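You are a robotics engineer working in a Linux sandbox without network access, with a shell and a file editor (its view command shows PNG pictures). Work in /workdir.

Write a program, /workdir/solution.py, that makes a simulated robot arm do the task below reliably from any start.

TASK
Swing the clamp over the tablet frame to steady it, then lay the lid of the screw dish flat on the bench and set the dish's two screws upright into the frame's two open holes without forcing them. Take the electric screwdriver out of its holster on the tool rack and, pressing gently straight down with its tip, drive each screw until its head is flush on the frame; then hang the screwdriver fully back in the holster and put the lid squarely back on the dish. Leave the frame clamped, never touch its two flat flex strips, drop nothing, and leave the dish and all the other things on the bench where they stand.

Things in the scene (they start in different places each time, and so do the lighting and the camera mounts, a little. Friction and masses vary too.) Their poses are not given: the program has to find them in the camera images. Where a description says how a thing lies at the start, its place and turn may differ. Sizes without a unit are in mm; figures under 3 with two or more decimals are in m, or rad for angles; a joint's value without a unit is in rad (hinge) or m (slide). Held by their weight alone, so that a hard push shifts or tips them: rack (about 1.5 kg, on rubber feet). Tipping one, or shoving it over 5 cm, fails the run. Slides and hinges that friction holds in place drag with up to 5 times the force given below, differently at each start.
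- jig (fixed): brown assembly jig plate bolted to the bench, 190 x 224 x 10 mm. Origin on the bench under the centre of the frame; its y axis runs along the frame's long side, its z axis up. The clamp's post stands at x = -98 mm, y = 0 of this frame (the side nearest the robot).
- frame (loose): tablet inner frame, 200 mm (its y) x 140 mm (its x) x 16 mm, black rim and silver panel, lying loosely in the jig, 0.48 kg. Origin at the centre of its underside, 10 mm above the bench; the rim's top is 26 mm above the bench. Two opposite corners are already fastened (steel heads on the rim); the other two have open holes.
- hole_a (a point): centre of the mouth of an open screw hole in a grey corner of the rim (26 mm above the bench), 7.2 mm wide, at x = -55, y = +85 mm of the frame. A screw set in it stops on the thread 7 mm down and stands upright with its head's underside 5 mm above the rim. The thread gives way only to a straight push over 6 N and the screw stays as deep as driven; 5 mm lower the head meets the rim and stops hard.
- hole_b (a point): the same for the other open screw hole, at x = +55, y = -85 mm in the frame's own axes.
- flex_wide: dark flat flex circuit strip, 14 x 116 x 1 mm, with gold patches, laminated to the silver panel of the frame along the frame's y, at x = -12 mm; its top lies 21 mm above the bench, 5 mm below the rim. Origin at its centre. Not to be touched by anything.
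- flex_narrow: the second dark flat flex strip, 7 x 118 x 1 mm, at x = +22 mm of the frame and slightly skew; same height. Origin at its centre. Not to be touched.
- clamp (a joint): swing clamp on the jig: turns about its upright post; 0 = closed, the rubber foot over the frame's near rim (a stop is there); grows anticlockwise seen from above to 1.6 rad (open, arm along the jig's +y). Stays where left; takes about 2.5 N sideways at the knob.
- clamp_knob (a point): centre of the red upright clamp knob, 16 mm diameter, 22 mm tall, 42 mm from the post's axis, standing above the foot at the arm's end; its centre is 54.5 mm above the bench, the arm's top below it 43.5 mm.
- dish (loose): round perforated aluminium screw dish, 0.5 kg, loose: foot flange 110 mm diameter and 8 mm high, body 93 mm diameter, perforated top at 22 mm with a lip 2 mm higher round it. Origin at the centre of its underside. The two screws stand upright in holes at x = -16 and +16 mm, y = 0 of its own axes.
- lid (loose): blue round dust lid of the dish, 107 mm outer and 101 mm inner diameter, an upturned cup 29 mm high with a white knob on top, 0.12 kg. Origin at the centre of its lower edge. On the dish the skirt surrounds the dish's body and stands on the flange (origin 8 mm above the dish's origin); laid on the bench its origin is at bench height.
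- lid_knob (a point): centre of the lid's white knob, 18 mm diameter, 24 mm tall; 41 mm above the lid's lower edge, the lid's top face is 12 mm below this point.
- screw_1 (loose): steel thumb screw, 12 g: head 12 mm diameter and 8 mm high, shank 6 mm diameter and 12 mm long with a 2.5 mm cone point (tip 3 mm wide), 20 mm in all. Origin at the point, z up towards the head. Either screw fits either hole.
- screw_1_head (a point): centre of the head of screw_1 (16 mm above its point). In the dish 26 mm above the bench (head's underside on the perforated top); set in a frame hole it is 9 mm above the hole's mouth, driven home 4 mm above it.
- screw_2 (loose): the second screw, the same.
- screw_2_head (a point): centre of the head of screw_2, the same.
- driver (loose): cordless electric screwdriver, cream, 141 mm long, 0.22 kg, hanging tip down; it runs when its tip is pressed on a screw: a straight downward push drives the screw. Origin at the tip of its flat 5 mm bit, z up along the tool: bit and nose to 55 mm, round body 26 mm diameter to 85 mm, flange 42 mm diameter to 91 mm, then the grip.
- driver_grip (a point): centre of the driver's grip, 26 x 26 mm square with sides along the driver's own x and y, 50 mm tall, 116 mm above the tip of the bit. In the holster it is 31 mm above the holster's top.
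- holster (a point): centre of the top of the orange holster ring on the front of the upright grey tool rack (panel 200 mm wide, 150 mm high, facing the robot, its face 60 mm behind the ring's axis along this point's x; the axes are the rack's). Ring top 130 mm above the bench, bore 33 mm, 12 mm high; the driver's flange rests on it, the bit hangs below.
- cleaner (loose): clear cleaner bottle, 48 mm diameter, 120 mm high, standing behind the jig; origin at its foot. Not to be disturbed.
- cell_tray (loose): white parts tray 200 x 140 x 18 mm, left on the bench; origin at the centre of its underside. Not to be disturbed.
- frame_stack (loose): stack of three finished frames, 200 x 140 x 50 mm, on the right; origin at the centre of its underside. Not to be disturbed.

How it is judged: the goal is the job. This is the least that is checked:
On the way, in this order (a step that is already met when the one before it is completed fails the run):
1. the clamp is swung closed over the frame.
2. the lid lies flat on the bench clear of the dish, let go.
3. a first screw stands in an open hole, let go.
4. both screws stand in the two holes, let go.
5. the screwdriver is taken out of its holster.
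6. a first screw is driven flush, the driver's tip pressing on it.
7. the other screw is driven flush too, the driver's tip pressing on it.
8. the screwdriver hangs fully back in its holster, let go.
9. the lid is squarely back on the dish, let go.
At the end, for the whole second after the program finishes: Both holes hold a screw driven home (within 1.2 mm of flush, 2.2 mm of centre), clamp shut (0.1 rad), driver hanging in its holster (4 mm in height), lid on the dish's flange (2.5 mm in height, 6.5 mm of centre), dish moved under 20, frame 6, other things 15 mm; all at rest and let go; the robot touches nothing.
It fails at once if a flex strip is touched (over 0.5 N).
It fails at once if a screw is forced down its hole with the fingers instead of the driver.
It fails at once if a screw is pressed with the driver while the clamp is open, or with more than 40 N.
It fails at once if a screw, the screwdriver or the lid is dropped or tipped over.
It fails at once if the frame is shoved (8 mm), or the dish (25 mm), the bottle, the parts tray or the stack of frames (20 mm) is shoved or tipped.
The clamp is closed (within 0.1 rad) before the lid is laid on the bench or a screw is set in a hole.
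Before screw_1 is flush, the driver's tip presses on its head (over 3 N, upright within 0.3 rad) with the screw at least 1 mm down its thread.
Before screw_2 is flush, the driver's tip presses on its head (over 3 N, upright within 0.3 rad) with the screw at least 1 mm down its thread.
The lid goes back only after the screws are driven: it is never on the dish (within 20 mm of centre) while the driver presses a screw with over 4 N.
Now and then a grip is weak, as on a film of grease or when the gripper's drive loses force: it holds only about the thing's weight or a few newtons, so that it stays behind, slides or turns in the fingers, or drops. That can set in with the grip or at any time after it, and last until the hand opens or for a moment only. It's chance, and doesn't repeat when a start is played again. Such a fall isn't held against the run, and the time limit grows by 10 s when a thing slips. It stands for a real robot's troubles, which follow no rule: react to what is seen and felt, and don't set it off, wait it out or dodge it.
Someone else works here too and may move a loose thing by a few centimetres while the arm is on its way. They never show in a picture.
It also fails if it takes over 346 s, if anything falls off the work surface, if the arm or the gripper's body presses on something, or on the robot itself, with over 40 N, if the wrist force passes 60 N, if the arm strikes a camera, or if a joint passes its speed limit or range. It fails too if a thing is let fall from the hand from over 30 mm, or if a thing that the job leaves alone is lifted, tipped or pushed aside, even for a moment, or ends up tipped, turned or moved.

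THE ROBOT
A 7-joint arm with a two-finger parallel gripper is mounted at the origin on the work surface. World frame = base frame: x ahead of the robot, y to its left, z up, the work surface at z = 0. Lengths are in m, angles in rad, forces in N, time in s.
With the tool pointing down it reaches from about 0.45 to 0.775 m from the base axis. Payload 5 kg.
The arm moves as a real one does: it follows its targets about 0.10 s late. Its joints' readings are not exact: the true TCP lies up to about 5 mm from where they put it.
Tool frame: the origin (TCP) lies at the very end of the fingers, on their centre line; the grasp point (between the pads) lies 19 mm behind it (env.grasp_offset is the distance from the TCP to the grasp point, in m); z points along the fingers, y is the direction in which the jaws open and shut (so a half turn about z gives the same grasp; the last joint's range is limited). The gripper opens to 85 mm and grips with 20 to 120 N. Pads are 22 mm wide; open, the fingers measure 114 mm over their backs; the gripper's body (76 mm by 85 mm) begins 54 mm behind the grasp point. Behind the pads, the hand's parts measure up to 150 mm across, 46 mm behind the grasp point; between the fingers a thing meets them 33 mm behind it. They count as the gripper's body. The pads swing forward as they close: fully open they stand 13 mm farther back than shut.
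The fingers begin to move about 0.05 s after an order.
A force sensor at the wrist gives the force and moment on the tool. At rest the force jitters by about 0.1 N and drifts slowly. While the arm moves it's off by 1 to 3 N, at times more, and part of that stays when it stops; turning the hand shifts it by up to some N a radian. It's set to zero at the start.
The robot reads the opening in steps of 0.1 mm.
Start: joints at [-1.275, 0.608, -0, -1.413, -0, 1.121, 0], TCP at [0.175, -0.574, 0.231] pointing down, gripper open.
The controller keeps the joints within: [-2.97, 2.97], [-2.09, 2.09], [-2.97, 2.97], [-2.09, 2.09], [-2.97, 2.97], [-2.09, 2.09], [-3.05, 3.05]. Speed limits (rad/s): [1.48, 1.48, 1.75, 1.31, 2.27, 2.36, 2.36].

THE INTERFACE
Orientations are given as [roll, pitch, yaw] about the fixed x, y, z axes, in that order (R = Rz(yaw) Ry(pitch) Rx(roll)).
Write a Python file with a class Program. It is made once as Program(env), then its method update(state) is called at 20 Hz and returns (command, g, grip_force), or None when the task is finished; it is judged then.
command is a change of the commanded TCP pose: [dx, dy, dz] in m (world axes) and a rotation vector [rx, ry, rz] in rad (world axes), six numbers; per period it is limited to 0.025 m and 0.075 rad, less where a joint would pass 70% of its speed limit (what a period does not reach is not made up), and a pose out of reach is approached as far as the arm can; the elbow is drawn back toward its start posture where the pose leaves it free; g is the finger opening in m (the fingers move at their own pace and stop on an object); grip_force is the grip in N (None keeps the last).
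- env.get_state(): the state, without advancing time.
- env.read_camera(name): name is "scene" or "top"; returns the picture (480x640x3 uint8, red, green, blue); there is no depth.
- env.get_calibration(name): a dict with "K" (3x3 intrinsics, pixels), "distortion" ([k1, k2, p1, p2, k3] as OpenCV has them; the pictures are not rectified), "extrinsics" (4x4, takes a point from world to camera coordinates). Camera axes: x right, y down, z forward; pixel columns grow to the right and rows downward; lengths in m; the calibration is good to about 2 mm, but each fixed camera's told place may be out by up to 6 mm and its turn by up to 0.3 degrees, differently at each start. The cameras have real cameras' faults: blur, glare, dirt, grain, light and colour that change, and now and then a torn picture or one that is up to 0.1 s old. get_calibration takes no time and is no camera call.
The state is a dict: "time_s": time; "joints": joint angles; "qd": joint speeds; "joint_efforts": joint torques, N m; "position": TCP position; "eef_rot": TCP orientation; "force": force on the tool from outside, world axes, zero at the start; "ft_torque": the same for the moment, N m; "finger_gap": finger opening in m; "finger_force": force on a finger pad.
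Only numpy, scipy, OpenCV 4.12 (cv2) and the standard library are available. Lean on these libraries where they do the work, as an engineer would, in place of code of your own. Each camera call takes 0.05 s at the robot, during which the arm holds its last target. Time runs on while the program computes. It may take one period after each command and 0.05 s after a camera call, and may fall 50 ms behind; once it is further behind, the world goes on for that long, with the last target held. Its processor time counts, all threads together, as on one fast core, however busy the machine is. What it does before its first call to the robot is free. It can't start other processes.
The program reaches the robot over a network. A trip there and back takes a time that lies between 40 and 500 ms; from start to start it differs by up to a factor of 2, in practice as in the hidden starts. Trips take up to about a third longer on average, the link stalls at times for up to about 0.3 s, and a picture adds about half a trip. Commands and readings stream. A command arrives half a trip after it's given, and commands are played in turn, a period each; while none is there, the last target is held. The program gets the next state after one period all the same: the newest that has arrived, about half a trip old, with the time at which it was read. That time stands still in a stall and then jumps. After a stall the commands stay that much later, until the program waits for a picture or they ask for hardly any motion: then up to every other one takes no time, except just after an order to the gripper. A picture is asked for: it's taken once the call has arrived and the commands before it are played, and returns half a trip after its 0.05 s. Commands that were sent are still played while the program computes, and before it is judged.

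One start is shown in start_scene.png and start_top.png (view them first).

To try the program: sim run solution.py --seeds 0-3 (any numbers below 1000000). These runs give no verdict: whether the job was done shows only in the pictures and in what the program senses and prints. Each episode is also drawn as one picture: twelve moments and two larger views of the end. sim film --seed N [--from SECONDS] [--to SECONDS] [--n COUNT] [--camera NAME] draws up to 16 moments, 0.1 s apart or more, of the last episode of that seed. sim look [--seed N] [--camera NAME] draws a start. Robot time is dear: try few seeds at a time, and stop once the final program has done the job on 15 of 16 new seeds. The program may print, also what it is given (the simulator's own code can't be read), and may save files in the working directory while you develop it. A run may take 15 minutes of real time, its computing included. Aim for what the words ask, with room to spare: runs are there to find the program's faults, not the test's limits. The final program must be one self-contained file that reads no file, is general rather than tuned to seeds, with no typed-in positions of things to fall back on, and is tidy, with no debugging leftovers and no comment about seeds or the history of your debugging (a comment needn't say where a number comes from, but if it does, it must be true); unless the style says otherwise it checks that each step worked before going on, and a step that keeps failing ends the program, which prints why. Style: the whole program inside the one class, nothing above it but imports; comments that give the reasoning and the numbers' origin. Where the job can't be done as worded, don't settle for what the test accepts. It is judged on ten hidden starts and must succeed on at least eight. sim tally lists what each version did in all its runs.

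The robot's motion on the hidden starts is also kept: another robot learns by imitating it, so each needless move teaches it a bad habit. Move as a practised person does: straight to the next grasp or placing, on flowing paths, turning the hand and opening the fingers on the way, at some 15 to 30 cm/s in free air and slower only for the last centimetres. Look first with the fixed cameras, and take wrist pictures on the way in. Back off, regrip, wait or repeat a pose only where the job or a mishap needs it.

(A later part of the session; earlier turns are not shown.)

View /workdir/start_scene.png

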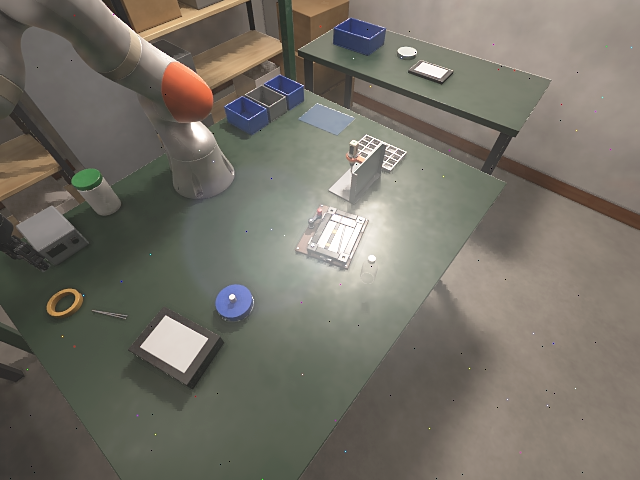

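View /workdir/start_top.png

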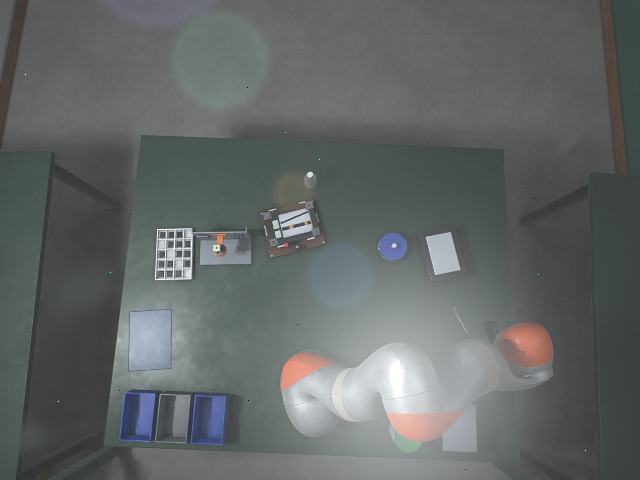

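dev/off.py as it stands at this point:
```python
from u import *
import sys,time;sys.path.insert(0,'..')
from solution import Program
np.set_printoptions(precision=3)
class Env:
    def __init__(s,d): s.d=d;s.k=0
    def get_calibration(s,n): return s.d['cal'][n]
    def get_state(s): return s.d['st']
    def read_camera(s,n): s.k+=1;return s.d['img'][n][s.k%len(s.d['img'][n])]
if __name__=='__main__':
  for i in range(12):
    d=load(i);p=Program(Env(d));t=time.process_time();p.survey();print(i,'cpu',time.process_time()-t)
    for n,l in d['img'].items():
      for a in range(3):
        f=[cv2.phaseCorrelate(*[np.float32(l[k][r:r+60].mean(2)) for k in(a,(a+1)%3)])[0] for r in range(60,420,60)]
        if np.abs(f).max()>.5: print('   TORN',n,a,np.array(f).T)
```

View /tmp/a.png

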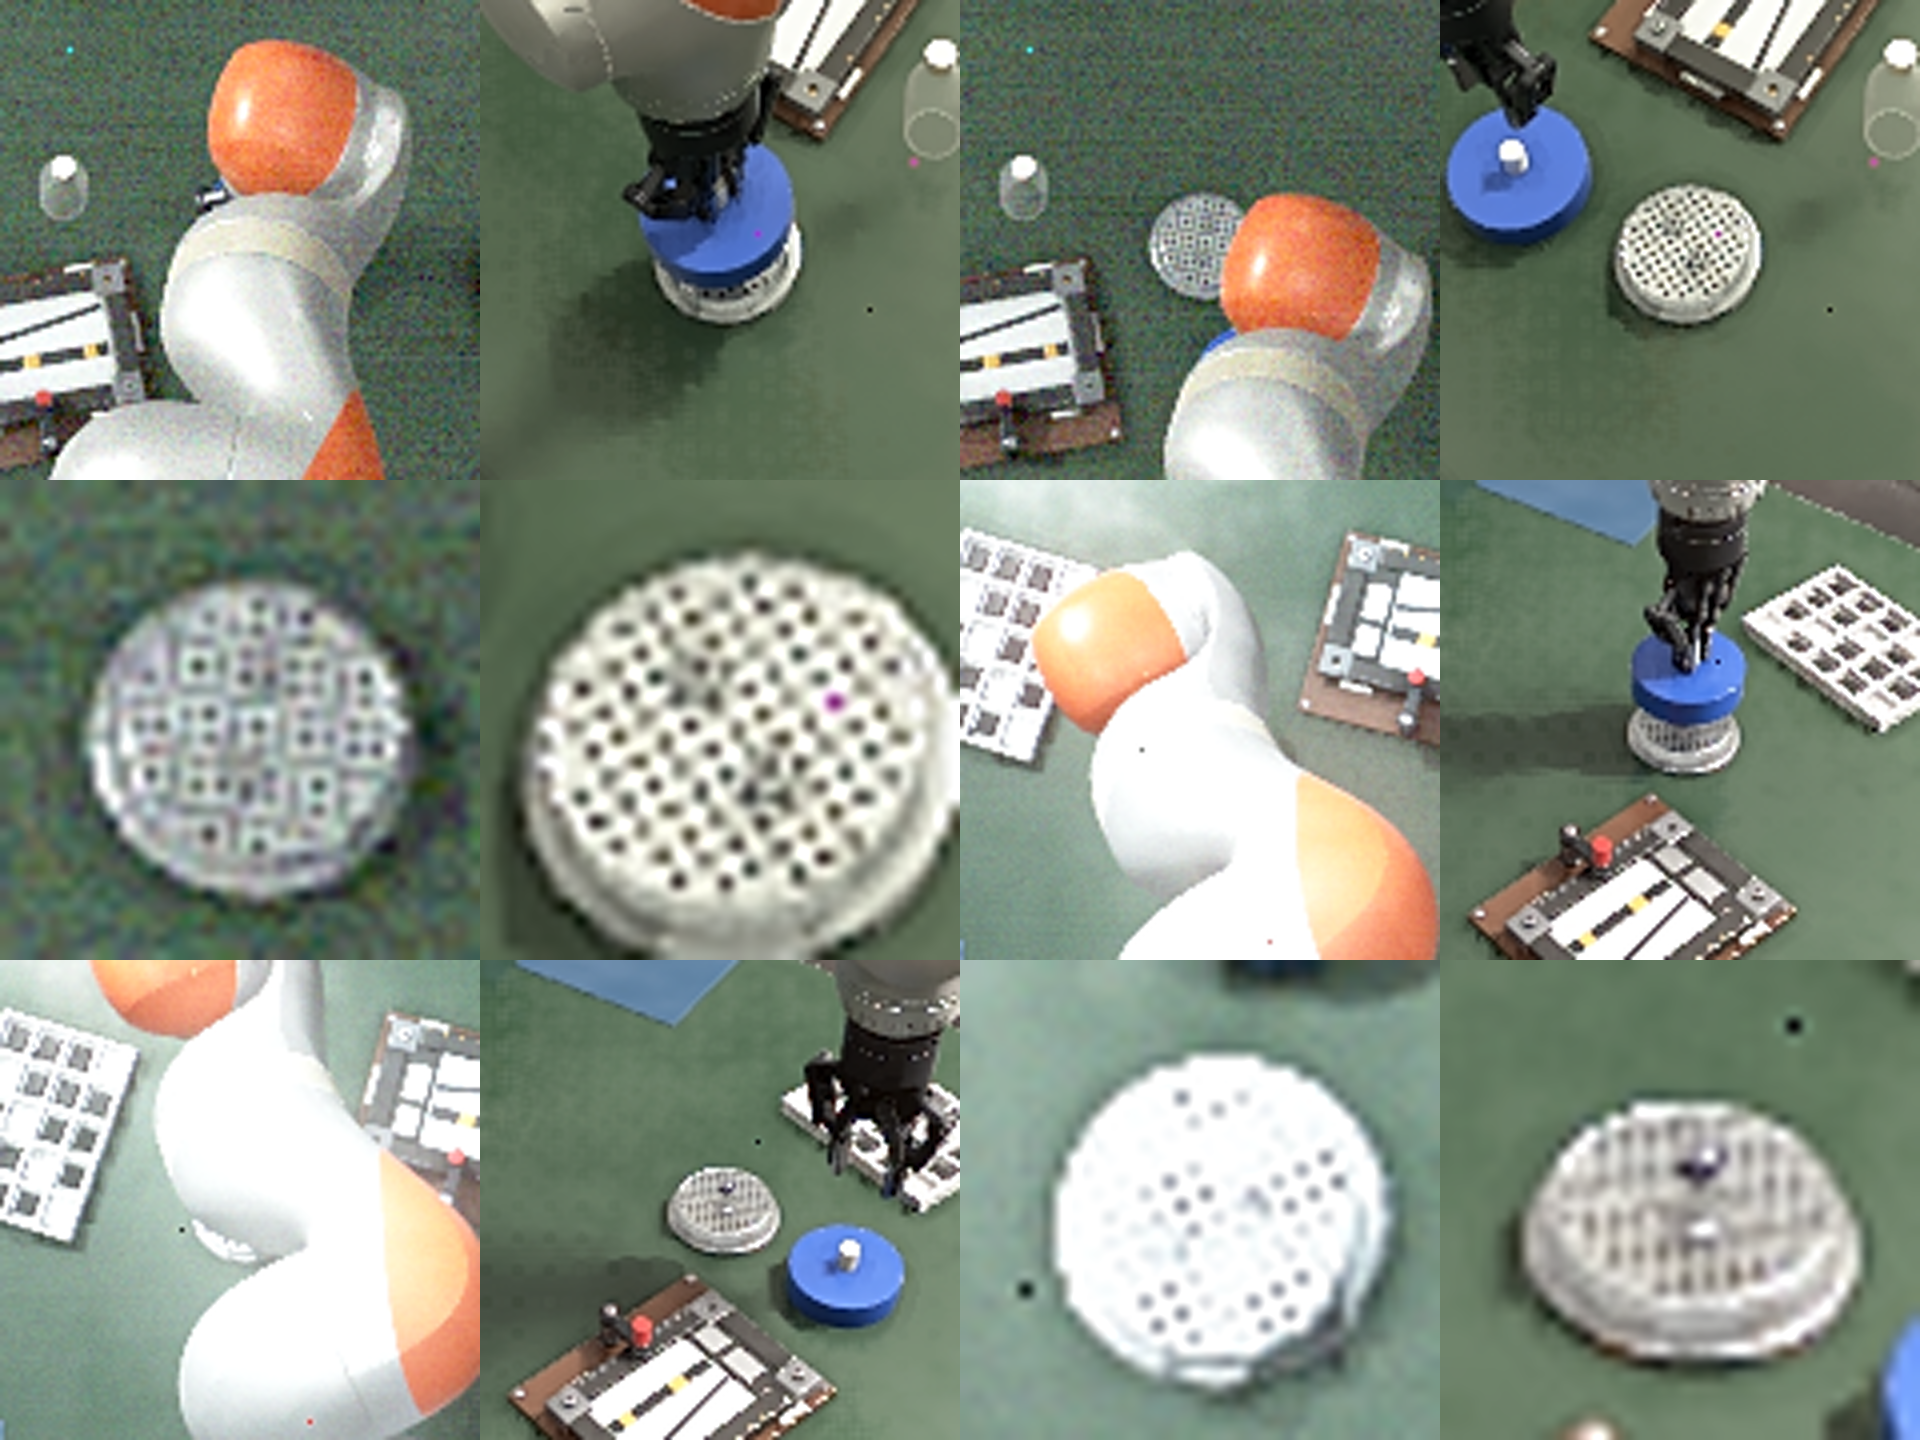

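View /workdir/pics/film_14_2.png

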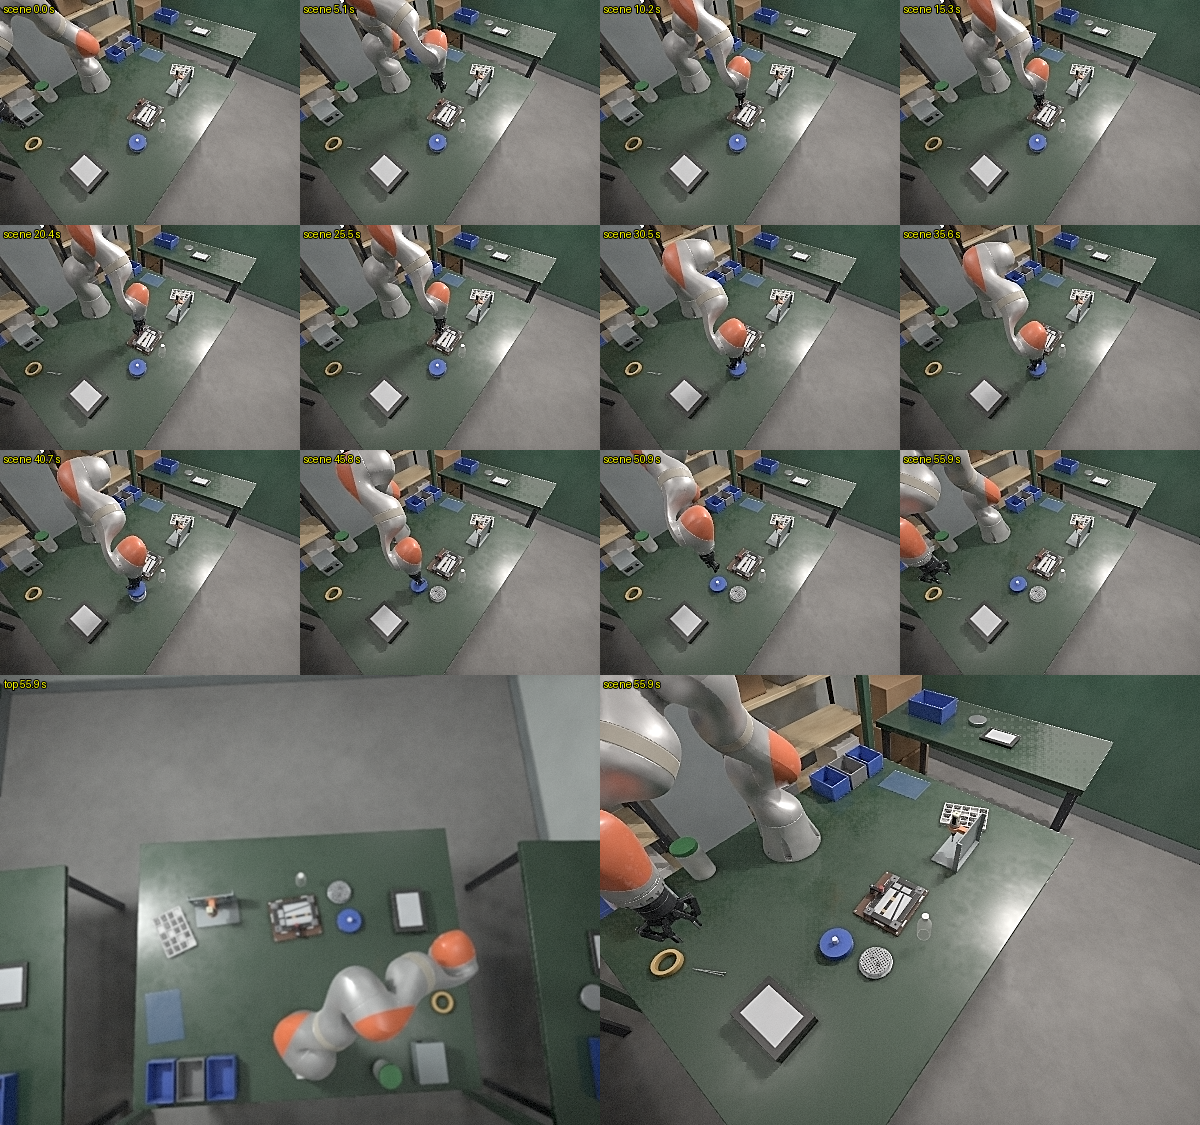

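```bash
cd /workdir/dev; cat > dish.py <<'E'
from off import *
o=[]
for s in(2,3):
  d=pickle.load(open(f'../data/r{s}.pkl','rb'));p=Program(Env(load(s)))
  for k in(8,11):
    n,_,t,_,im,*_=d['pics'][k];p.pictures[n]=np.float32(im);p.hidden[n]=p.arm_outline(n,t)
    L=d['vars']['lid'][n]
    c,q=p.fit(n,lambda c,x:[(p.dish_shape,*x,0,0)],L,[1,1],8);print(s,n,c-L,q)
    u0=p.project(n,np.r_[c,22]).astype(int);uu,vv=np.meshgrid(np.arange(-25,26)+u0[0],np.arange(-25,26)+u0[1])
    C=p.cams[n];r=cv2.undistortPoints(np.float64(np.c_[uu.ravel(),vv.ravel()]),C['K'],C['distortion'])[:,0];r=np.c_[r,np.ones(len(r))]@C['R']
    X=(C['at']+r*(22-C['at'][2])/r[:,2:])[:,:2]-c;g=p.pictures[n].mean(2)[vv,uu].ravel();m=np.hypot(*X.T)<40;X=X[m];g=g[m]-g[m].mean()
    f=np.linspace(-.2,.2,401);A=(np.exp(-2j*np.pi*f[:,None]*X[:,0])*g)@np.exp(-2j*np.pi*f[:,None]*X[:,1]).T/len(g)/g.std()
    a=np.float32(abs(A));pk=np.argwhere((a==cv2.dilate(a,np.ones((15,15))))&(a>.22))
    for i,j in pk:
      if i>200:print('   pitch %.2f ang %.3f amp %.2f ph %.2f'%(1/np.hypot(f[i],f[j]),np.arctan2(f[j],f[i]),a[i,j],np.angle(-A[i,j])))
    o.append(cv2.cvtColor(np.uint8(a/a.max()*255),8))
    im=np.mean([d['pics'][k+i][4] for i in range(3)],0);o.append(np.clip(ortho(d['cal'][n],im,*c/1000,.022,401,401,.0003),0,255).astype('u1'))
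  for l in d['log']:
    st=l[0]
    if st['finger_force']>4 and int(st['time_s']*20)%8==0 and st['time_s']<27:
      from scipy.spatial.transform import Rotation as Ro
      b=[x[0] for x in d['log'] if x[3]=='grip'][:20];R=Ro.from_euler('xyz',st['eef_rot']).as_matrix()
      F=R.T@(st['force']-np.mean([x['force'] for x in b],0));M=1000*R.T@(st['ft_torque']-np.mean([x['ft_torque'] for x in b],0))
      y=-st['finger_gap']*500;x=(M[2]+y*F[0])/F[1]
      print('%.1f'%st['time_s'],F,'x %.2f lever %.1f'%(x,-(M[0]-y*F[2])/F[1]),(st['position']*1000+R@[x,y+8,0])[:2],st['finger_force'])
save('/tmp/a.png',grid(o,4))
E
python3 dish.py
```

View /tmp/a.png

```text
2 top [-1.503  1.639] 0.9012492392290645
   pitch 7.69 ang -1.447 amp 0.44 ph -1.39
   pitch 8.06 ang 1.285 amp 0.44 ph 1.19
   pitch 8.00 ang -0.284 amp 0.42 ph -1.47
   pitch 8.14 ang 0.172 amp 0.42 ph -1.07
   pitch 4.16 ang -0.587 amp 0.32 ph 2.51
2 scene [0.779 0.259] 0.847014563606586
   pitch 8.00 ang 1.287 amp 0.41 ph 0.34
   pitch 8.00 ang -0.284 amp 0.38 ph 0.79
17.2 [-4.475 -8.79   0.443] x -3.67 lever 204.1 [497.807  13.335] 4.235970228910446
17.6 [ -5.431 -13.688  -0.467] x -2.26 lever 212.1 [499.225  13.259] 6.860873848199844
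18.0 [ -6.73  -19.109  -1.624] x -2.42 lever 211.5 [499.106  12.859] 9.567406475543976
18.4 [ -8.035 -25.1    -3.112] x -2.37 lever 206.6 [499.214  12.499] 12.327160835266113
18.8 [ -8.276 -27.59   -3.315] x -2.18 lever 207.6 [499.397  12.454] 13.60626071691513
19.2 [ -8.289 -27.543  -3.245] x -2.03 lever 207.9 [499.563  12.482] 13.582782447338104
19.6 [ -8.314 -26.575  -3.036] x -2.01 lever 209.0 [499.594  12.507] 13.136655986309052
25.6 [ -0.351 -14.806  -2.891] x -3.40 lever 209.8 [497.989  12.988] 7.271036803722382
26.0 [ -0.535 -16.239  -4.56 ] x -3.40 lever 214.4 [498.075  12.462] 19.437876641750336
26.4 [ -0.662 -15.837  -4.483] x -3.65 lever 214.5 [497.82   12.413] 19.444979578256607
26.8 [ -0.657 -15.739  -4.635] x -4.06 lever 215.5 [497.412  12.369] 19.447202682495117
3 top [ 0.608 -0.68 ] 0.926222594432305
   pitch 6.61 ang 1.303 amp 0.28 ph 1.69
   pitch 5.64 ang 1.326 amp 0.23 ph -0.32
   pitch 7.93 ang -1.029 amp 0.28 ph 0.39
   pitch 9.39 ang -0.878 amp 0.23 ph -1.61
   pitch 10.22 ang 0.648 amp 0.23 ph 1.14
   pitch 4.55 ang -1.083 amp 0.23 ph -0.14
   pitch 7.93 ang 0.542 amp 0.27 ph 0.25
   pitch 4.33 ang -0.958 amp 0.27 ph -1.04
   pitch 6.59 ang -0.322 amp 0.27 ph 1.59
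   pitch 5.61 ang -0.244 amp 0.23 ph 0.66
   pitch 4.79 ang 0.494 amp 0.22 ph -2.82
   pitch 4.47 ang 0.588 amp 0.28 ph 1.40
3 scene [ 0.556 -0.885] 0.8467774939649366
   pitch 5.00 ang -1.551 amp 0.26 ph 0.90
   pitch 58.72 ang 0.702 amp 0.24 ph 0.05
   pitch 17.48 ang -0.637 amp 0.29 ph 0.51
   pitch 7.99 ang -1.025 amp 0.30 ph 0.95
   pitch 5.53 ang -0.998 amp 0.24 ph 1.38
   pitch 7.57 ang 0.689 amp 0.38 ph -2.41
   pitch 7.99 ang 0.546 amp 0.39 ph 0.62
   pitch 5.57 ang -0.809 amp 0.24 ph 1.46
   pitch 4.25 ang -0.840 amp 0.28 ph 1.96
   pitch 4.08 ang 0.843 amp 0.28 ph -2.23
   pitch 4.19 ang 0.616 amp 0.23 ph -1.80
6.8 [  1.675 -11.091  -1.216] x 1.11 lever 208.1 [510.475 168.536] 5.433981120586395
7.2 [  1.798 -10.219   0.059] x 1.72 lever 219.0 [514.761 165.34 ] 5.245286822319031
7.6 [ -0.158 -10.188  -0.123] x 0.44 lever 211.0 [515.634 162.251] 5.084281861782074
7.6 [ -0.298 -10.392  -0.014] x 0.27 lever 208.8 [515.708 161.876] 5.121840387582779
8.0 [ -2.075 -10.519   0.31 ] x 0.07 lever 203.7 [517.458 158.987] 5.049168616533279
8.4 [-4.343 -9.326  0.215] x -1.45 lever 222.5 [517.989 154.934] 4.933544397354126
8.8 [ -6.34  -10.158   0.592] x -0.02 lever 199.8 [520.93  151.803] 4.805345982313156
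9.2 [-8.304 -9.563  0.343] x 0.66 lever 206.7 [522.632 148.82 ] 4.6991729736328125
9.6 [-5.968 -9.626  0.75 ] x 0.08 lever 206.3 [523.137 145.035] 4.732258915901184
10.0 [-8.735 -9.319  1.598] x 0.35 lever 208.3 [524.125 141.377] 4.601656347513199
10.4 [-7.603 -9.144  2.68 ] x -0.18 lever 210.1 [524.172 138.437] 4.521367102861404
10.4 [-7.904 -9.165  2.604] x -1.39 lever 211.9 [522.978 138.326] 4.594726413488388
10.8 [-7.798 -9.269  2.256] x -0.64 lever 207.9 [523.738 138.338] 4.552916586399078
11.2 [-7.691 -9.552  2.133] x -0.46 lever 204.1 [523.923 138.23 ] 4.6107302606105804
11.6 [-7.744 -9.474  2.472] x -1.67 lever 207.9 [522.747 137.328] 4.641272127628326
12.0 [-7.532 -9.705  2.508] x -0.32 lever 204.0 [524.117 136.71 ] 4.659605026245117
13.2 [-8.444 -9.744  2.19 ] x -0.67 lever 204.7 [523.813 134.393] 4.704823940992355
13.2 [-8.539 -9.577  2.287] x -1.17 lever 207.9 [523.311 134.31 ] 4.705532491207123
13.6 [-8.542 -9.724  2.66 ] x -0.77 lever 206.7 [523.71  133.627] 4.717486202716827
14.0 [-9.252 -9.982  1.73 ] x -0.92 lever 199.7 [523.542 132.86 ] 4.731799811124802
14.4 [-9.62  -9.701  1.802] x -0.06 lever 206.4 [524.376 132.062] 4.7472332417964935
14.8 [-6.786 -9.94   2.921] x -1.63 lever 207.5 [523.171 131.375] 4.863101989030838
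15.2 [ -7.794 -10.768   2.469] x -1.43 lever 209.6 [523.328 130.526] 5.355358421802521
15.6 [ -8.569 -16.238   2.732] x 0.87 lever 207.5 [525.534 130.024] 8.001937866210938
16.0 [ -9.71  -20.766   2.849] x 1.39 lever 211.6 [526.013 129.634] 10.420966744422913
16.0 [-10.279 -21.233   3.009] x 0.44 lever 212.5 [525.057 129.671] 10.705295205116272
16.4 [-11.994 -26.105   3.053] x 0.47 lever 212.4 [525.046 129.317] 13.158960342407227
16.8 [-13.687 -31.099   3.62 ] x 0.15 lever 211.2 [524.661 129.113] 15.56638777256012
17.2 [-13.786 -31.186   3.382] x 0.11 lever 210.4 [524.608 129.114] 15.543506741523743
17.6 [-13.767 -31.108   3.398] x 0.30 lever 210.7 [524.798 129.099] 15.527170300483704
18.0 [-13.686 -17.19    1.573] x 0.77 lever 208.5 [525.297 129.799] 8.492269814014435
23.2 [ -0.675 -12.111  -0.834] x -0.69 lever 211.7 [524.496 130.165] 6.064658313989639
23.6 [ -1.5   -22.914  -0.67 ] x -0.76 lever 213.0 [524.357 129.557] 11.500672996044159
24.0 [ -2.247 -29.33   -0.76 ] x -0.82 lever 210.3 [524.205 128.923] 19.491034001111984
24.4 [ -2.26  -29.142  -0.749] x -0.76 lever 210.4 [524.275 128.896] 19.499052464962006
24.8 [ -2.256 -29.101  -0.903] x -0.89 lever 210.3 [524.147 128.916] 19.4996877014637
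```

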